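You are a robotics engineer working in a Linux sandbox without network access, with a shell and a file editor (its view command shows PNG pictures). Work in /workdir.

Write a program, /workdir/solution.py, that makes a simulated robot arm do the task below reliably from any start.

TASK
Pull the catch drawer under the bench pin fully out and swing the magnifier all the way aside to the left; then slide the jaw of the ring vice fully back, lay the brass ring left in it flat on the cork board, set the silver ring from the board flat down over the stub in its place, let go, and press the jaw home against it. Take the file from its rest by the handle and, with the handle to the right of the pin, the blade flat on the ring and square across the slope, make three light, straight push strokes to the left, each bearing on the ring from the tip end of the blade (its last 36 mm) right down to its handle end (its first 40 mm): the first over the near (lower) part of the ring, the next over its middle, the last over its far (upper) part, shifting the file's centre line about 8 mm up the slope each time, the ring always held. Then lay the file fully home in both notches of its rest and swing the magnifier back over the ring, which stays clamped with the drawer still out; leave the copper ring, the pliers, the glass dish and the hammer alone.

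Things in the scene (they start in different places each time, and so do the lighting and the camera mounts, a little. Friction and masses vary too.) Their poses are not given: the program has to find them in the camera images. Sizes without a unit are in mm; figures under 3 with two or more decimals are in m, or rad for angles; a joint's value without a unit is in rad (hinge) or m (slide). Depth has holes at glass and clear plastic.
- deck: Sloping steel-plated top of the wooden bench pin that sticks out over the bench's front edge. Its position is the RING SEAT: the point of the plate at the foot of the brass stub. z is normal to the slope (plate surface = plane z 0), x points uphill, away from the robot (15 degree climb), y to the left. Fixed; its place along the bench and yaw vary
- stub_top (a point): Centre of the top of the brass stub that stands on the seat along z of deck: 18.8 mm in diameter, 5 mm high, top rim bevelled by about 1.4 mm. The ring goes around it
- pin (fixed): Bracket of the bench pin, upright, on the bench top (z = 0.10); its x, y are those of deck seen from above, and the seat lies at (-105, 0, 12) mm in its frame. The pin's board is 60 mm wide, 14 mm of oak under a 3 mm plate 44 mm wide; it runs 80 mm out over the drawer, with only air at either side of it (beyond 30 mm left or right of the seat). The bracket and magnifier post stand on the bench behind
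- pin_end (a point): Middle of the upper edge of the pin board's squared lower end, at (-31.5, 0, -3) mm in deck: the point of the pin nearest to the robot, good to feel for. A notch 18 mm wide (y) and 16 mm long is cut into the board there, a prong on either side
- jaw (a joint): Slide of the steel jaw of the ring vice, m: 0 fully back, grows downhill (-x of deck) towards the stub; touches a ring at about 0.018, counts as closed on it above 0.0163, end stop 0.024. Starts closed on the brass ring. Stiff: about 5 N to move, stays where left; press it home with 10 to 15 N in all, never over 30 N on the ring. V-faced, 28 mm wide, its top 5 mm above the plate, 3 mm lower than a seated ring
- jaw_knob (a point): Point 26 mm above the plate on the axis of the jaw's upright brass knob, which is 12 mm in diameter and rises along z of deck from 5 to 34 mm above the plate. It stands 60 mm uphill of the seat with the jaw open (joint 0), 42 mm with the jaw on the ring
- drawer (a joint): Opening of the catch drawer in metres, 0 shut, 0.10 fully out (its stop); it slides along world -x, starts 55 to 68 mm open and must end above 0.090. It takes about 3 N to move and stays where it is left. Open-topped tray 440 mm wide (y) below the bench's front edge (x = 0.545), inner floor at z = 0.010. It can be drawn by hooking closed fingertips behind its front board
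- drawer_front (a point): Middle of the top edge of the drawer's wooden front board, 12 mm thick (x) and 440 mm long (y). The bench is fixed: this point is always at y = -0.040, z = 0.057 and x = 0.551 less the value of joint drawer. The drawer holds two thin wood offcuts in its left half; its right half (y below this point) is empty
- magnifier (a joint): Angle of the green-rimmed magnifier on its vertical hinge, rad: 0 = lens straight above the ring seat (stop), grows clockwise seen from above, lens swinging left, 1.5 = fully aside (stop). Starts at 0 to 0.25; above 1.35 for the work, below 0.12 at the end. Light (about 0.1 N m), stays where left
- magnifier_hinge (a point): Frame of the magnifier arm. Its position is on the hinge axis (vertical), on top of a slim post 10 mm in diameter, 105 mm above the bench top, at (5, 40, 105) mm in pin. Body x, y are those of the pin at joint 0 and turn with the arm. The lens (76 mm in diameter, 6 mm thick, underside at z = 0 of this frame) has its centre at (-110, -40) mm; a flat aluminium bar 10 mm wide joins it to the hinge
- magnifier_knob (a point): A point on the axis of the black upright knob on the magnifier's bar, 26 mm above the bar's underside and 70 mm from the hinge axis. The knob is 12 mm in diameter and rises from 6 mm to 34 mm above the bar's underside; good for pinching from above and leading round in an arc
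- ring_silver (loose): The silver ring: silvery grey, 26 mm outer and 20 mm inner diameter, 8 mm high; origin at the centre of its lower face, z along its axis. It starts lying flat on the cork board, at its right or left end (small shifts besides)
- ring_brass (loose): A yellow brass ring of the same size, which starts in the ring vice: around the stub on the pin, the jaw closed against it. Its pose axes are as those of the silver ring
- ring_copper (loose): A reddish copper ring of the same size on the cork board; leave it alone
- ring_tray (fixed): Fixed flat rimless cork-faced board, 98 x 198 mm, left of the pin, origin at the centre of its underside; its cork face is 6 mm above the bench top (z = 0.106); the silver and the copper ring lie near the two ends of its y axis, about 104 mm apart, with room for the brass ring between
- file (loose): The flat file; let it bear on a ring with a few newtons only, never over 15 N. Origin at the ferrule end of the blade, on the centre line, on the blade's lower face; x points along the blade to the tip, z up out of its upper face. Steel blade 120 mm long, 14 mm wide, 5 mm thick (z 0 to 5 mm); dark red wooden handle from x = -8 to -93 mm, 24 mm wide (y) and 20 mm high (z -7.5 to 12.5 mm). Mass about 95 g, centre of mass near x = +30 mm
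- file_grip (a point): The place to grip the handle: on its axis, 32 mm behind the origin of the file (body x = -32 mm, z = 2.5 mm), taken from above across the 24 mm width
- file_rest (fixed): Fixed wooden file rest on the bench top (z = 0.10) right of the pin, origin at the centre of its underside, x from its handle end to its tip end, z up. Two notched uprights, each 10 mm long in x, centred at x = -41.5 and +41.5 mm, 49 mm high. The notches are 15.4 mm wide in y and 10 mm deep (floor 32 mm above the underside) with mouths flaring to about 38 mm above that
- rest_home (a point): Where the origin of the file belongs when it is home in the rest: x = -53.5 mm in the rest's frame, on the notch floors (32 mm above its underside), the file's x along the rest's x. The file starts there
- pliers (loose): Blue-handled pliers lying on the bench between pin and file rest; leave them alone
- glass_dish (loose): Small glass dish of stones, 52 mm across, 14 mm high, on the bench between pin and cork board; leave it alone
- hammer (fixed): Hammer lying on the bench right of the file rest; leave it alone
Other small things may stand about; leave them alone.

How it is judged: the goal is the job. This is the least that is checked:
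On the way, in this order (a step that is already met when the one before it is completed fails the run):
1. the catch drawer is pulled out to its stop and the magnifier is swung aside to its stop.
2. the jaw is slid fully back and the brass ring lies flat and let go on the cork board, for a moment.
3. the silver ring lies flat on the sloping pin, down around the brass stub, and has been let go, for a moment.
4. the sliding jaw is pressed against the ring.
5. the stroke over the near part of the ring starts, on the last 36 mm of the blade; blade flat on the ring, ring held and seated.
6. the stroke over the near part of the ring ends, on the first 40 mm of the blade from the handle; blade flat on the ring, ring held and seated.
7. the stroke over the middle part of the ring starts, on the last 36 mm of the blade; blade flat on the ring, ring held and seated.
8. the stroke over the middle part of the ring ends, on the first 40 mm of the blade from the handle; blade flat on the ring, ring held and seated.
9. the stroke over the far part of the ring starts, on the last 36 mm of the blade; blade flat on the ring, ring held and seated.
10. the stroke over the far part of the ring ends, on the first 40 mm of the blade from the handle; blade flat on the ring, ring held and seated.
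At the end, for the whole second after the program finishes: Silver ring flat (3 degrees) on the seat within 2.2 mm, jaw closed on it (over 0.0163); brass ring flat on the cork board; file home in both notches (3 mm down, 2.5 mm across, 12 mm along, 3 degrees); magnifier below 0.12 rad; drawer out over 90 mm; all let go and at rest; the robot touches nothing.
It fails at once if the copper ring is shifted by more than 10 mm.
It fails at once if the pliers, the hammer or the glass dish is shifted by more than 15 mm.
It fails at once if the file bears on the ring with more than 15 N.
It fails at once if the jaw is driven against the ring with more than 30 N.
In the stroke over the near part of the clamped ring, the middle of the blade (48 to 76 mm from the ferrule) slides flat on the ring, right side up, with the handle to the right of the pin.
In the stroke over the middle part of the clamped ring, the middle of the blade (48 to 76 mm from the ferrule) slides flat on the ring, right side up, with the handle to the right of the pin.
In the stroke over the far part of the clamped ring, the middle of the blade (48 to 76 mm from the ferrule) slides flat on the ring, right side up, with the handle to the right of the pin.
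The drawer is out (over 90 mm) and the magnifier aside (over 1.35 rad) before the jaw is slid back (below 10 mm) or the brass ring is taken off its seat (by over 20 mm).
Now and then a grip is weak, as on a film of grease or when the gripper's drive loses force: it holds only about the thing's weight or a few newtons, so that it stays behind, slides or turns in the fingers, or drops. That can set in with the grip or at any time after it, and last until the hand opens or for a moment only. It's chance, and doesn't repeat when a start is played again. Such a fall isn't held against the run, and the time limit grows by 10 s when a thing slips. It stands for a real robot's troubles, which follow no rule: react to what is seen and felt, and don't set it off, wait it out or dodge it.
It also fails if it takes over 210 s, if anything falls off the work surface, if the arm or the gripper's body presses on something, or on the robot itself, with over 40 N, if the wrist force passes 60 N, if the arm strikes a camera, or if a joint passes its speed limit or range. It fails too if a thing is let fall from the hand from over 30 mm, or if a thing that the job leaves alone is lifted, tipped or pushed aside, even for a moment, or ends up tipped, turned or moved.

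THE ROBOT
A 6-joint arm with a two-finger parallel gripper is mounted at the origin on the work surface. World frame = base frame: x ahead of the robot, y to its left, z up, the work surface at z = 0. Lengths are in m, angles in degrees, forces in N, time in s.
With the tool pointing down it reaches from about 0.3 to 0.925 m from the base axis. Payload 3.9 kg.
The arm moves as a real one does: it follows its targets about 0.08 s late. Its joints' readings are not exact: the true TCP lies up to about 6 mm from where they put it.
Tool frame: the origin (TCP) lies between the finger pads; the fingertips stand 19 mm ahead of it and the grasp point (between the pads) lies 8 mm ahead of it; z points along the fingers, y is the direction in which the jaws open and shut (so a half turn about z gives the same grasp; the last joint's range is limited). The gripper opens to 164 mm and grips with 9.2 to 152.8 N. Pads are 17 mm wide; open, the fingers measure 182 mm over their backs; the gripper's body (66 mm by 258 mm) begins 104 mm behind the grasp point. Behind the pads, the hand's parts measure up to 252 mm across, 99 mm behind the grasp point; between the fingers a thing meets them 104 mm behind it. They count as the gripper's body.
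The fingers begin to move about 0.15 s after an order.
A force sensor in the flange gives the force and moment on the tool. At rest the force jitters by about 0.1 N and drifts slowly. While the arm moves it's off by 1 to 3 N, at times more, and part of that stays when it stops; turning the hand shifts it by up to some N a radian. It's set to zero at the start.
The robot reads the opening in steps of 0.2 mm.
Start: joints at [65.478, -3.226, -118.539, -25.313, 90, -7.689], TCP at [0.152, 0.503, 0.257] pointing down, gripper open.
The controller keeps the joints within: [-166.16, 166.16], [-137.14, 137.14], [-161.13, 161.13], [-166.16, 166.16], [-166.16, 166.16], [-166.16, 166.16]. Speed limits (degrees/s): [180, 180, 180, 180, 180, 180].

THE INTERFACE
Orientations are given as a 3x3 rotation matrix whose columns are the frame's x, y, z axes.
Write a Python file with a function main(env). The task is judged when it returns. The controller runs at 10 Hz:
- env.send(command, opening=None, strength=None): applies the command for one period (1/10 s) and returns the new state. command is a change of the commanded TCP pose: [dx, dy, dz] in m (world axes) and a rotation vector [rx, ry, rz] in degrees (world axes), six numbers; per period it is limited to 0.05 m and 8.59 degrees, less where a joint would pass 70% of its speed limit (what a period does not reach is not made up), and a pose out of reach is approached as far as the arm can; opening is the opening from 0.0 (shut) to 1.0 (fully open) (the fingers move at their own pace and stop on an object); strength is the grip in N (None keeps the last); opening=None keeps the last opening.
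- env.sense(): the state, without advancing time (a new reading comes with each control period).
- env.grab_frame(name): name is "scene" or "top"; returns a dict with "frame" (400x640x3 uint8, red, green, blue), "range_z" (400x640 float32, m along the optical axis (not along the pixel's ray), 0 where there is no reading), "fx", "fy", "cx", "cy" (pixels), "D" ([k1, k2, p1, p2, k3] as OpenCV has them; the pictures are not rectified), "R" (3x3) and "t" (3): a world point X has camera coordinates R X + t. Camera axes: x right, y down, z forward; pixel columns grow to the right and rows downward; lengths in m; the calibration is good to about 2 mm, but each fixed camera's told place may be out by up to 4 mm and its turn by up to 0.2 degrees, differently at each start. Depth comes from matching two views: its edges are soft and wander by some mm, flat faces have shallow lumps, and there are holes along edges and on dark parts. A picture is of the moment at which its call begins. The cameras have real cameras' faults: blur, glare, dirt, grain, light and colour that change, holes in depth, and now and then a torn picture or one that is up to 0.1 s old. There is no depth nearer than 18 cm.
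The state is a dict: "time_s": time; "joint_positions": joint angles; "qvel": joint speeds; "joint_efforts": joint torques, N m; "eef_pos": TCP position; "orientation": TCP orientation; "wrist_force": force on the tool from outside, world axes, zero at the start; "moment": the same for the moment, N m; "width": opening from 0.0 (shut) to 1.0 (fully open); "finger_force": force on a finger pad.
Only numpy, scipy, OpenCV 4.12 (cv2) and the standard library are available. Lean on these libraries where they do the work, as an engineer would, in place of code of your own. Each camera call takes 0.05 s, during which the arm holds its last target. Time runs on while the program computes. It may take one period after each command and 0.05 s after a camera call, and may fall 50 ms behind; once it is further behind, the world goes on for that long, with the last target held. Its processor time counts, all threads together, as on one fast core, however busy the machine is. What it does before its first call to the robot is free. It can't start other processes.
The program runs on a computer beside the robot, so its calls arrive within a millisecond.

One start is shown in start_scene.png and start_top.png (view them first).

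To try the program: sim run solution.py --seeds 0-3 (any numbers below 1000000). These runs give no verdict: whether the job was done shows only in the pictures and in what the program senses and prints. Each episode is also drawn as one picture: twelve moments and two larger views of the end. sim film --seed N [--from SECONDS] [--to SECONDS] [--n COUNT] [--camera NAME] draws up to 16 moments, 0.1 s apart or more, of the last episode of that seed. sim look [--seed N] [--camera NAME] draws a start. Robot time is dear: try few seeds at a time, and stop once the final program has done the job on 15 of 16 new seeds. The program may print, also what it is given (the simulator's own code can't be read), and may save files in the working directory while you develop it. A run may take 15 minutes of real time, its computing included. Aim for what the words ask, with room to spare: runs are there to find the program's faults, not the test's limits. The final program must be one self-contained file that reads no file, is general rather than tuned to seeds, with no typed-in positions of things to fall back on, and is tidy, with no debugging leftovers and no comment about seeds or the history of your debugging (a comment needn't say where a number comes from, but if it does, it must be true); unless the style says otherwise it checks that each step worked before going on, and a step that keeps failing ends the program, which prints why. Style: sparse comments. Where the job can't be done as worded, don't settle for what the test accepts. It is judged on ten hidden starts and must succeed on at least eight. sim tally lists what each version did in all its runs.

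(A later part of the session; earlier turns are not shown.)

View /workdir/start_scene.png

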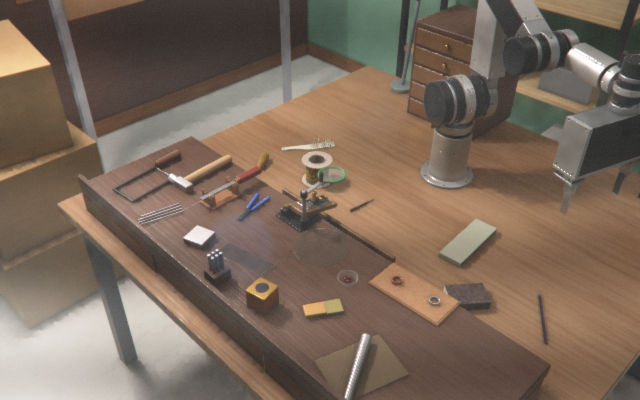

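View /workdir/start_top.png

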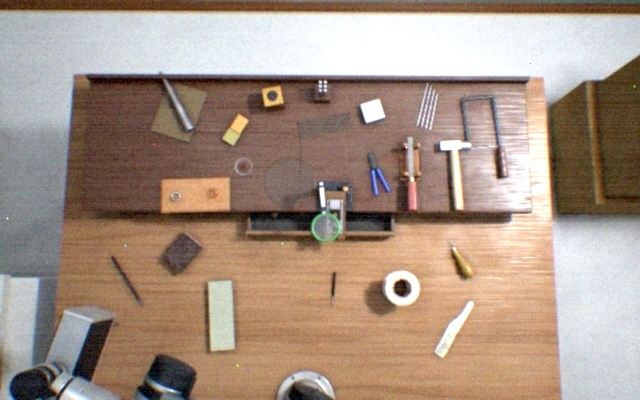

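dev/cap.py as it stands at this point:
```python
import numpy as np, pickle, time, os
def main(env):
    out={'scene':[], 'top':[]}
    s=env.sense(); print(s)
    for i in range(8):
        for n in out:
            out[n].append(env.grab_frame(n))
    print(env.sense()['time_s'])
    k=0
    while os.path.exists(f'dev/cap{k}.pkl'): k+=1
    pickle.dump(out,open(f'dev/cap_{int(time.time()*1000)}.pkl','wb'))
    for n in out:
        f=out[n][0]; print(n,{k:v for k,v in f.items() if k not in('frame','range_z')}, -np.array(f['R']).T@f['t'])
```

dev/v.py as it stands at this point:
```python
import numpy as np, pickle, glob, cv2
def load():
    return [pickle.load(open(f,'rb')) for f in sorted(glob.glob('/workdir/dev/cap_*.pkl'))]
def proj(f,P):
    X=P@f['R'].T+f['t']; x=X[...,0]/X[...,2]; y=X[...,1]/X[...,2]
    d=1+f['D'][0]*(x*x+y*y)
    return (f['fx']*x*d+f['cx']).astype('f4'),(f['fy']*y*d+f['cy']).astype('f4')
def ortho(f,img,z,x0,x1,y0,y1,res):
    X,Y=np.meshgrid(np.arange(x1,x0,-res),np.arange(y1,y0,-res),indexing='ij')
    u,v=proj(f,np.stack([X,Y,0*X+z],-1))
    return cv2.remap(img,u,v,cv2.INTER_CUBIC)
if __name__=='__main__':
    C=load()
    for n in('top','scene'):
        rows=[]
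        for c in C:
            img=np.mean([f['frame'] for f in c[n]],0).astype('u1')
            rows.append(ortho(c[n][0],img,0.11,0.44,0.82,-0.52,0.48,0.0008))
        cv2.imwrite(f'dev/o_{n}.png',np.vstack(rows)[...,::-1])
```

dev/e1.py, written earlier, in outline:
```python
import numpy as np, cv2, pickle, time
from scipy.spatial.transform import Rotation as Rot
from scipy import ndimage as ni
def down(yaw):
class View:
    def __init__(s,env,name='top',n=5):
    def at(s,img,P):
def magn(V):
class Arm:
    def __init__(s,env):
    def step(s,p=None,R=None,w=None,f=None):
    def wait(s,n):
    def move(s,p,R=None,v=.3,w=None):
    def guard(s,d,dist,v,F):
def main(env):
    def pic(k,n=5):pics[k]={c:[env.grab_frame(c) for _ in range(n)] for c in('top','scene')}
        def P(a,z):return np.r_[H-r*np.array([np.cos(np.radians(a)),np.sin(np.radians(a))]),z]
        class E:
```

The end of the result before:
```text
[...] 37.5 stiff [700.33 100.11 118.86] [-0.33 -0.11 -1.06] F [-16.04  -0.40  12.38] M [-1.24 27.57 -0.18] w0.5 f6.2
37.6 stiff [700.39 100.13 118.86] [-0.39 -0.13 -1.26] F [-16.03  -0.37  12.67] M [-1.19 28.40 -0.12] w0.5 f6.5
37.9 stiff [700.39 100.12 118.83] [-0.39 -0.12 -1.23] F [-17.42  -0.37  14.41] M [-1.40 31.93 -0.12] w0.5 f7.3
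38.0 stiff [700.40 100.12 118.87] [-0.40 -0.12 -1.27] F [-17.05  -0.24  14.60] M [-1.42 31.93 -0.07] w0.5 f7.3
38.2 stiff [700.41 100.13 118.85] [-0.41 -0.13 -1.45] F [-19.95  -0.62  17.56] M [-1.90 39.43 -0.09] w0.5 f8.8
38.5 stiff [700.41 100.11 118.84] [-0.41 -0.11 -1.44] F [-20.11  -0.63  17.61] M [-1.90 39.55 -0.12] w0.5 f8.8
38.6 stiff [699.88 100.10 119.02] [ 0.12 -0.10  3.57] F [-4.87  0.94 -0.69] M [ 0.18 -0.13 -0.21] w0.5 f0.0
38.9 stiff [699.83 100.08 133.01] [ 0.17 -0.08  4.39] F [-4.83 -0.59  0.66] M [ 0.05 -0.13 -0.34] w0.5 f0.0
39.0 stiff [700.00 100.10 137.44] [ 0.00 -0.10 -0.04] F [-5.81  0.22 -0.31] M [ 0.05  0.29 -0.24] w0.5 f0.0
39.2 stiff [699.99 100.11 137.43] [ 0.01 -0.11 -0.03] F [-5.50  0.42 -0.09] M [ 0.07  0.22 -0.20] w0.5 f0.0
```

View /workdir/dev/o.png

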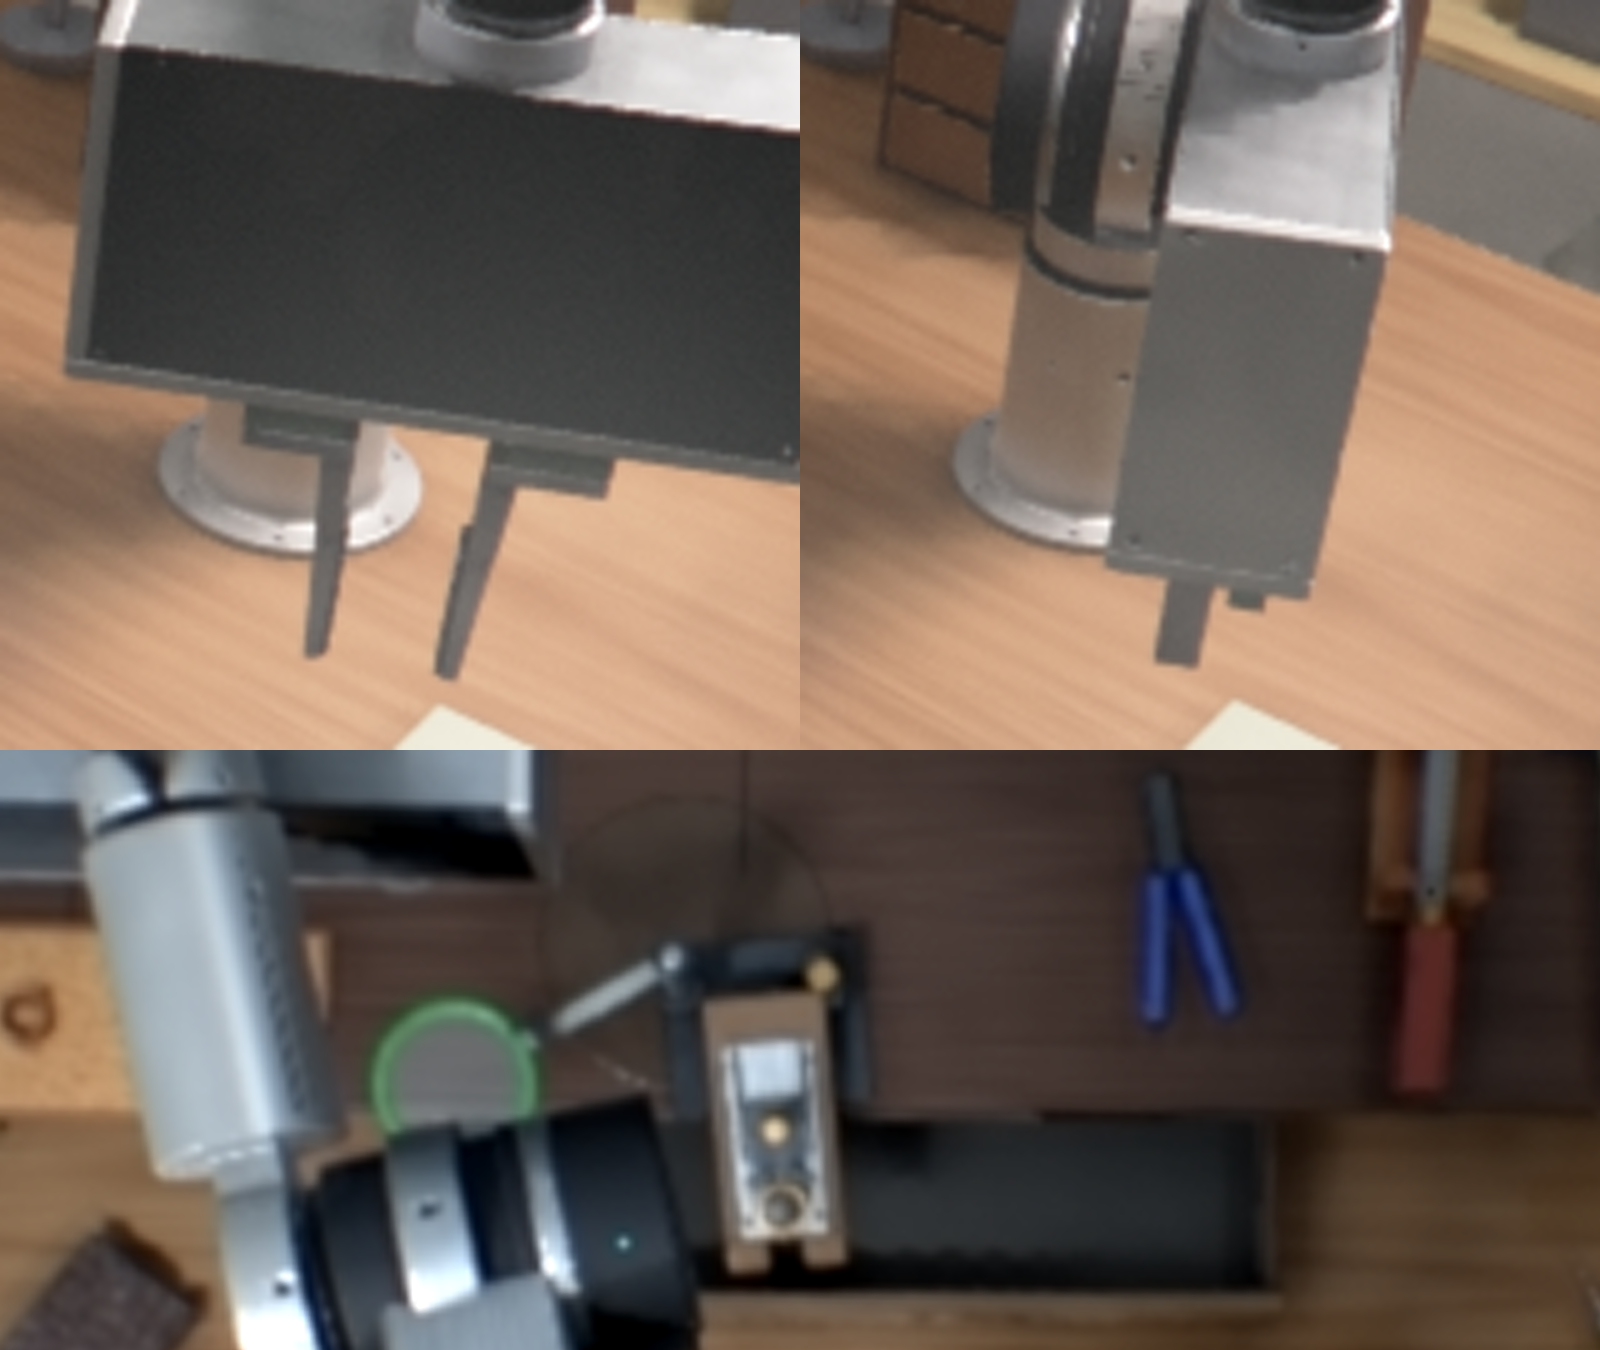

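```bash
cd /workdir; sed -i 's/range(8)/range(6)/; /print/d; /for n in out:$/{x;s/^/x/;/^xx$/{x;d};x}' dev/cap.py; cat dev/cap.py; sim run dev/cap.py --seeds 4-15 | tail -3; cd dev; python3 -c "
from v import *
C=load()[4:]
rows=[ortho(c['top'][0],np.mean([f['frame'] for f in c['top']],0).astype('u1'),0.11,0.44,0.82,-0.52,0.48,0.0012) for c in C]
cv2.imwrite('o.png',np.hstack([np.vstack(rows[:6]),np.vstack(rows[6:])])[...,::-1])"
```

View /workdir/dev/o.png

```text
import numpy as np, pickle, time, os
def main(env):
    out={'scene':[], 'top':[]}
    for i in range(6):
        for n in out:
            out[n].append(env.grab_frame(n))
    k=0
    while os.path.exists(f'dev/cap{k}.pkl'): k+=1
    pickle.dump(out,open(f'dev/cap_{int(time.time()*1000)}.pkl','wb'))
seed 15: ran (1.9 s)
  peaks (forces smoothed over 0.04 s; joint_speed as a share of its limit): {'wrist_N': 0.06, 'joint_speed': 0.0}
12 run
```

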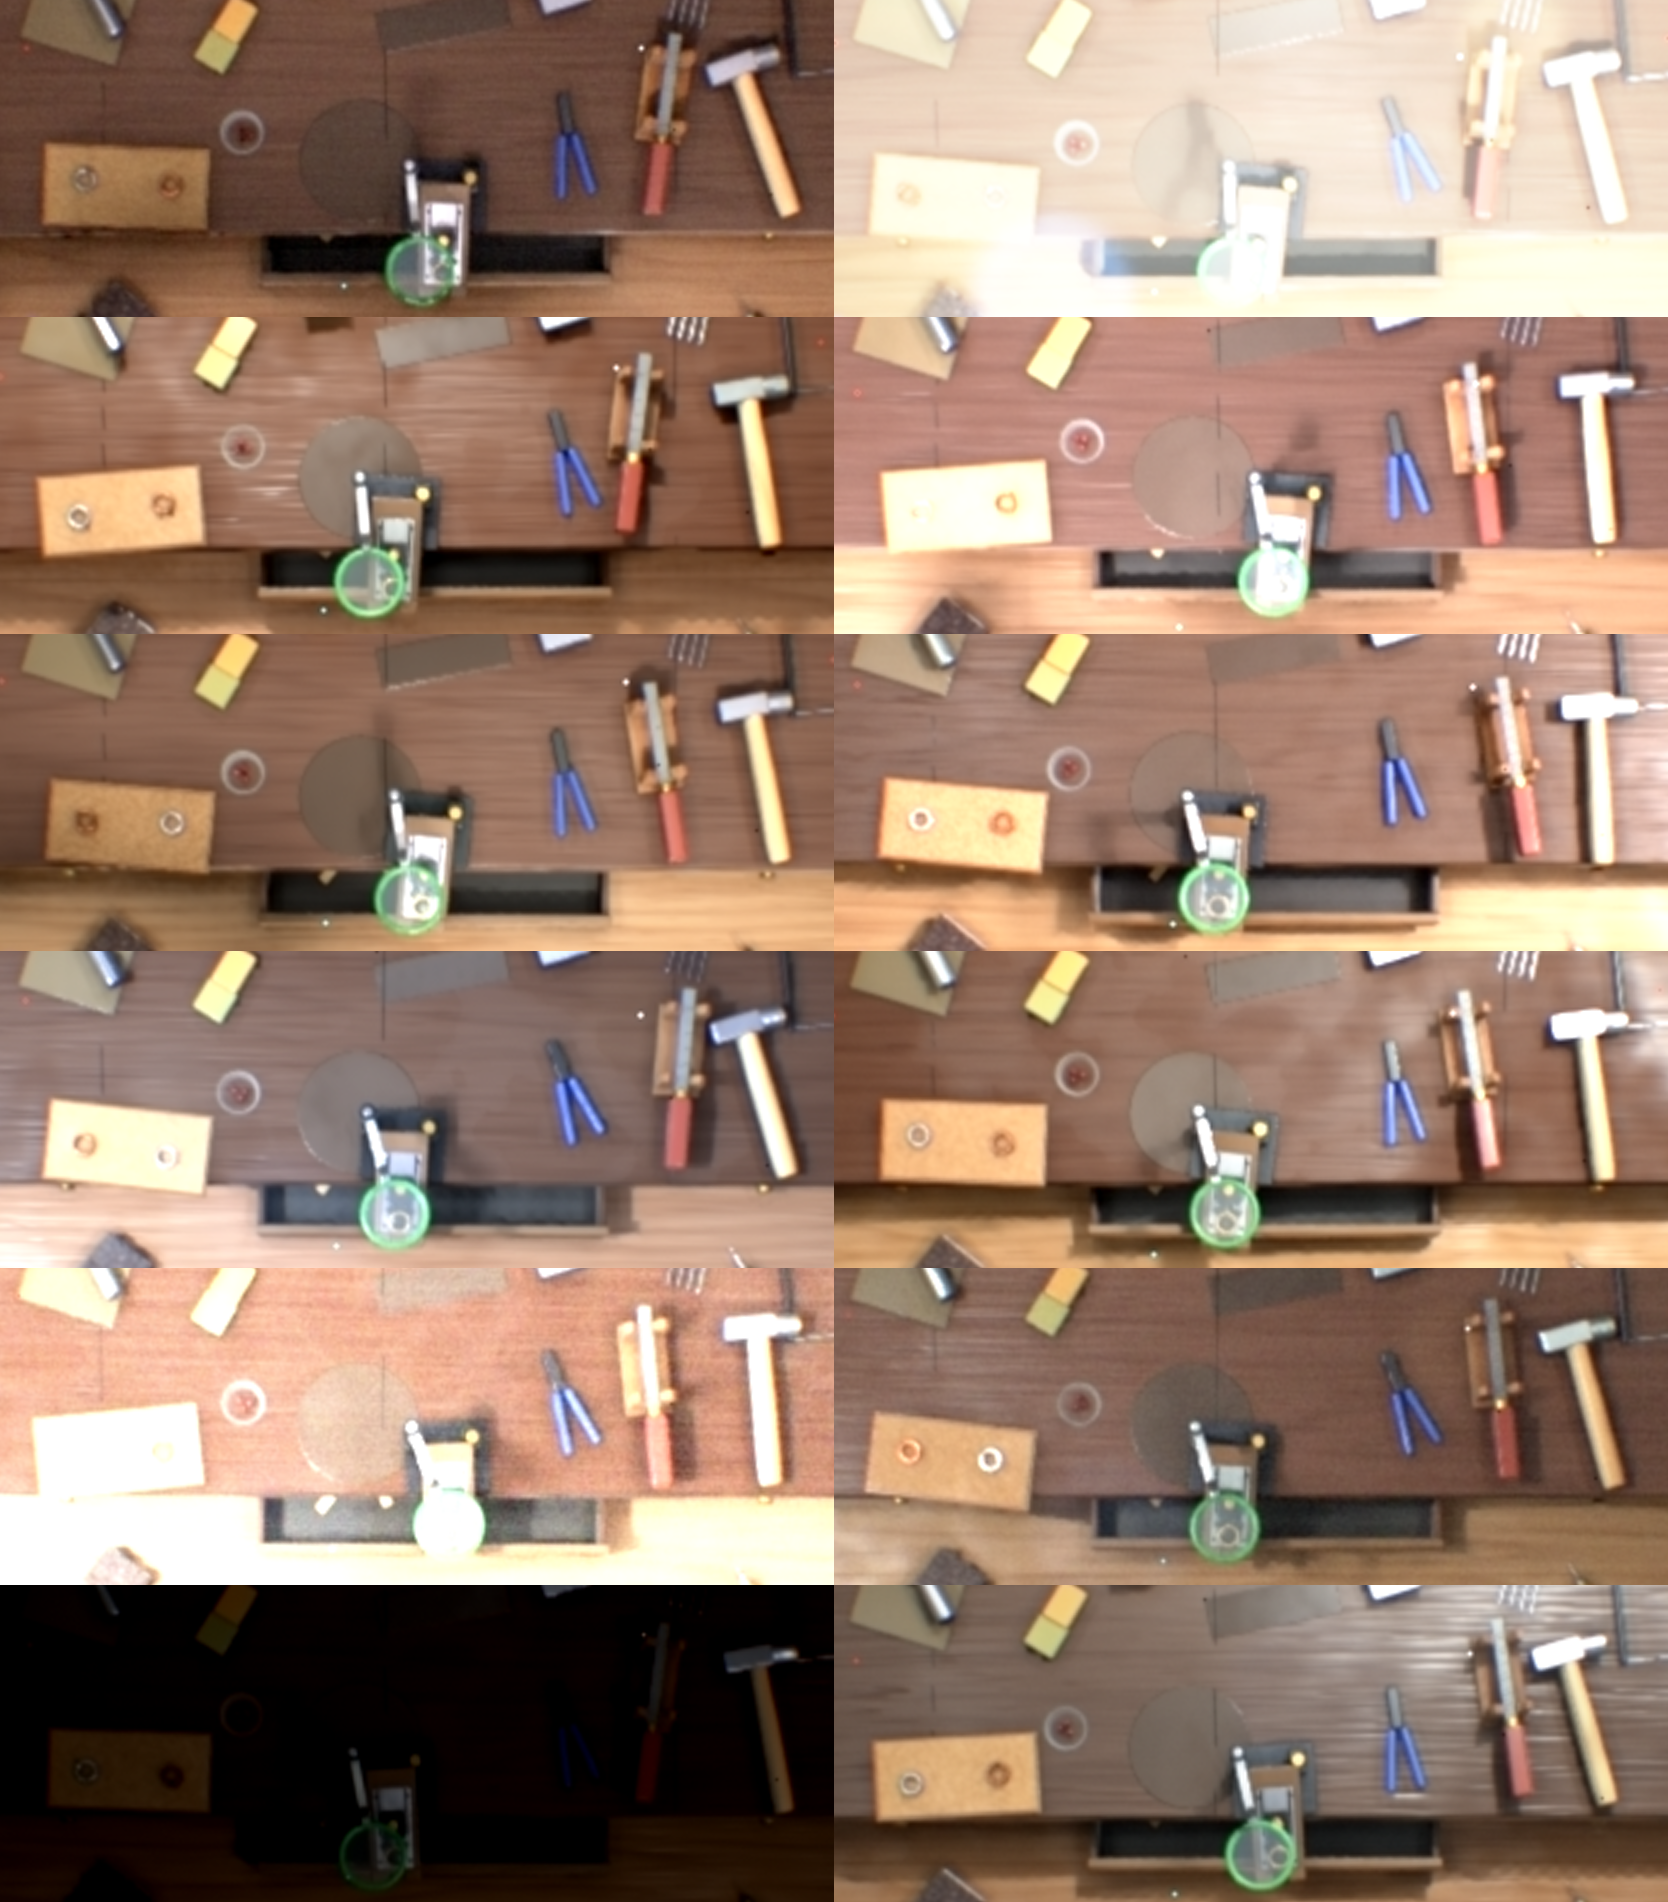

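```bash
cd /workdir/dev; python3 -c "
from v import *
import e1
C=load()[4:]
rows=[ortho(c['scene'][0],np.mean([f['frame'] for f in c['scene']],0).astype('u1'),0.11,0.44,0.82,-0.52,0.48,0.0012) for c in C]
cv2.imwrite('o.png',np.hstack([np.vstack(rows[:6]),np.vstack(rows[6:])])[...,::-1])
rows=[]
for c in C:
    class E:
        i=0
        def grab_frame(s,n):s.i+=1;return c[n][s.i-1]
    V=e1.View(E(),n=6)
    h=ortho(c['top'][0],V.h,0.11,0.44,0.82,-0.52,0.48,0.0012)
    rows.append(cv2.applyColorMap(np.clip((h-.08)/.08*255,0,255).astype('u1'),cv2.COLORMAP_TURBO))
    print([int(f['frame'].mean()) for f in c['top']],[int(f['frame'].mean()) for f in c['scene']])
cv2.imwrite('o2.png',np.hstack([np.vstack(rows[:6]),np.vstack(rows[6:])]))
"
```

View /workdir/dev/o.png

View /workdir/dev/o2.png

```text
[107, 107, 106, 106, 106, 106] [115, 114, 114, 114, 114, 114]
[156, 156, 156, 156, 157, 156] [87, 87, 87, 87, 87, 87]
[139, 139, 140, 140, 140, 139] [112, 111, 110, 111, 112, 113]
[166, 166, 166, 166, 166, 166] [110, 111, 111, 111, 111, 111]
[225, 225, 225, 224, 224, 225] [121, 121, 121, 121, 121, 121]
[10, 10, 11, 11, 11, 11] [126, 126, 126, 126, 126, 126]
[238, 236, 233, 234, 237, 238] [93, 93, 93, 93, 93, 93]
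[183, 183, 183, 183, 183, 183] [109, 109, 109, 109, 109, 109]
[189, 189, 190, 189, 189, 190] [115, 115, 115, 115, 116, 116]
[170, 170, 170, 170, 170, 170] [89, 88, 88, 88, 88, 89]
[130, 130, 130, 130, 130, 130] [117, 117, 117, 117, 117, 117]
[134, 132, 133, 135, 136, 135] [112, 115, 118, 117, 113, 111]
```

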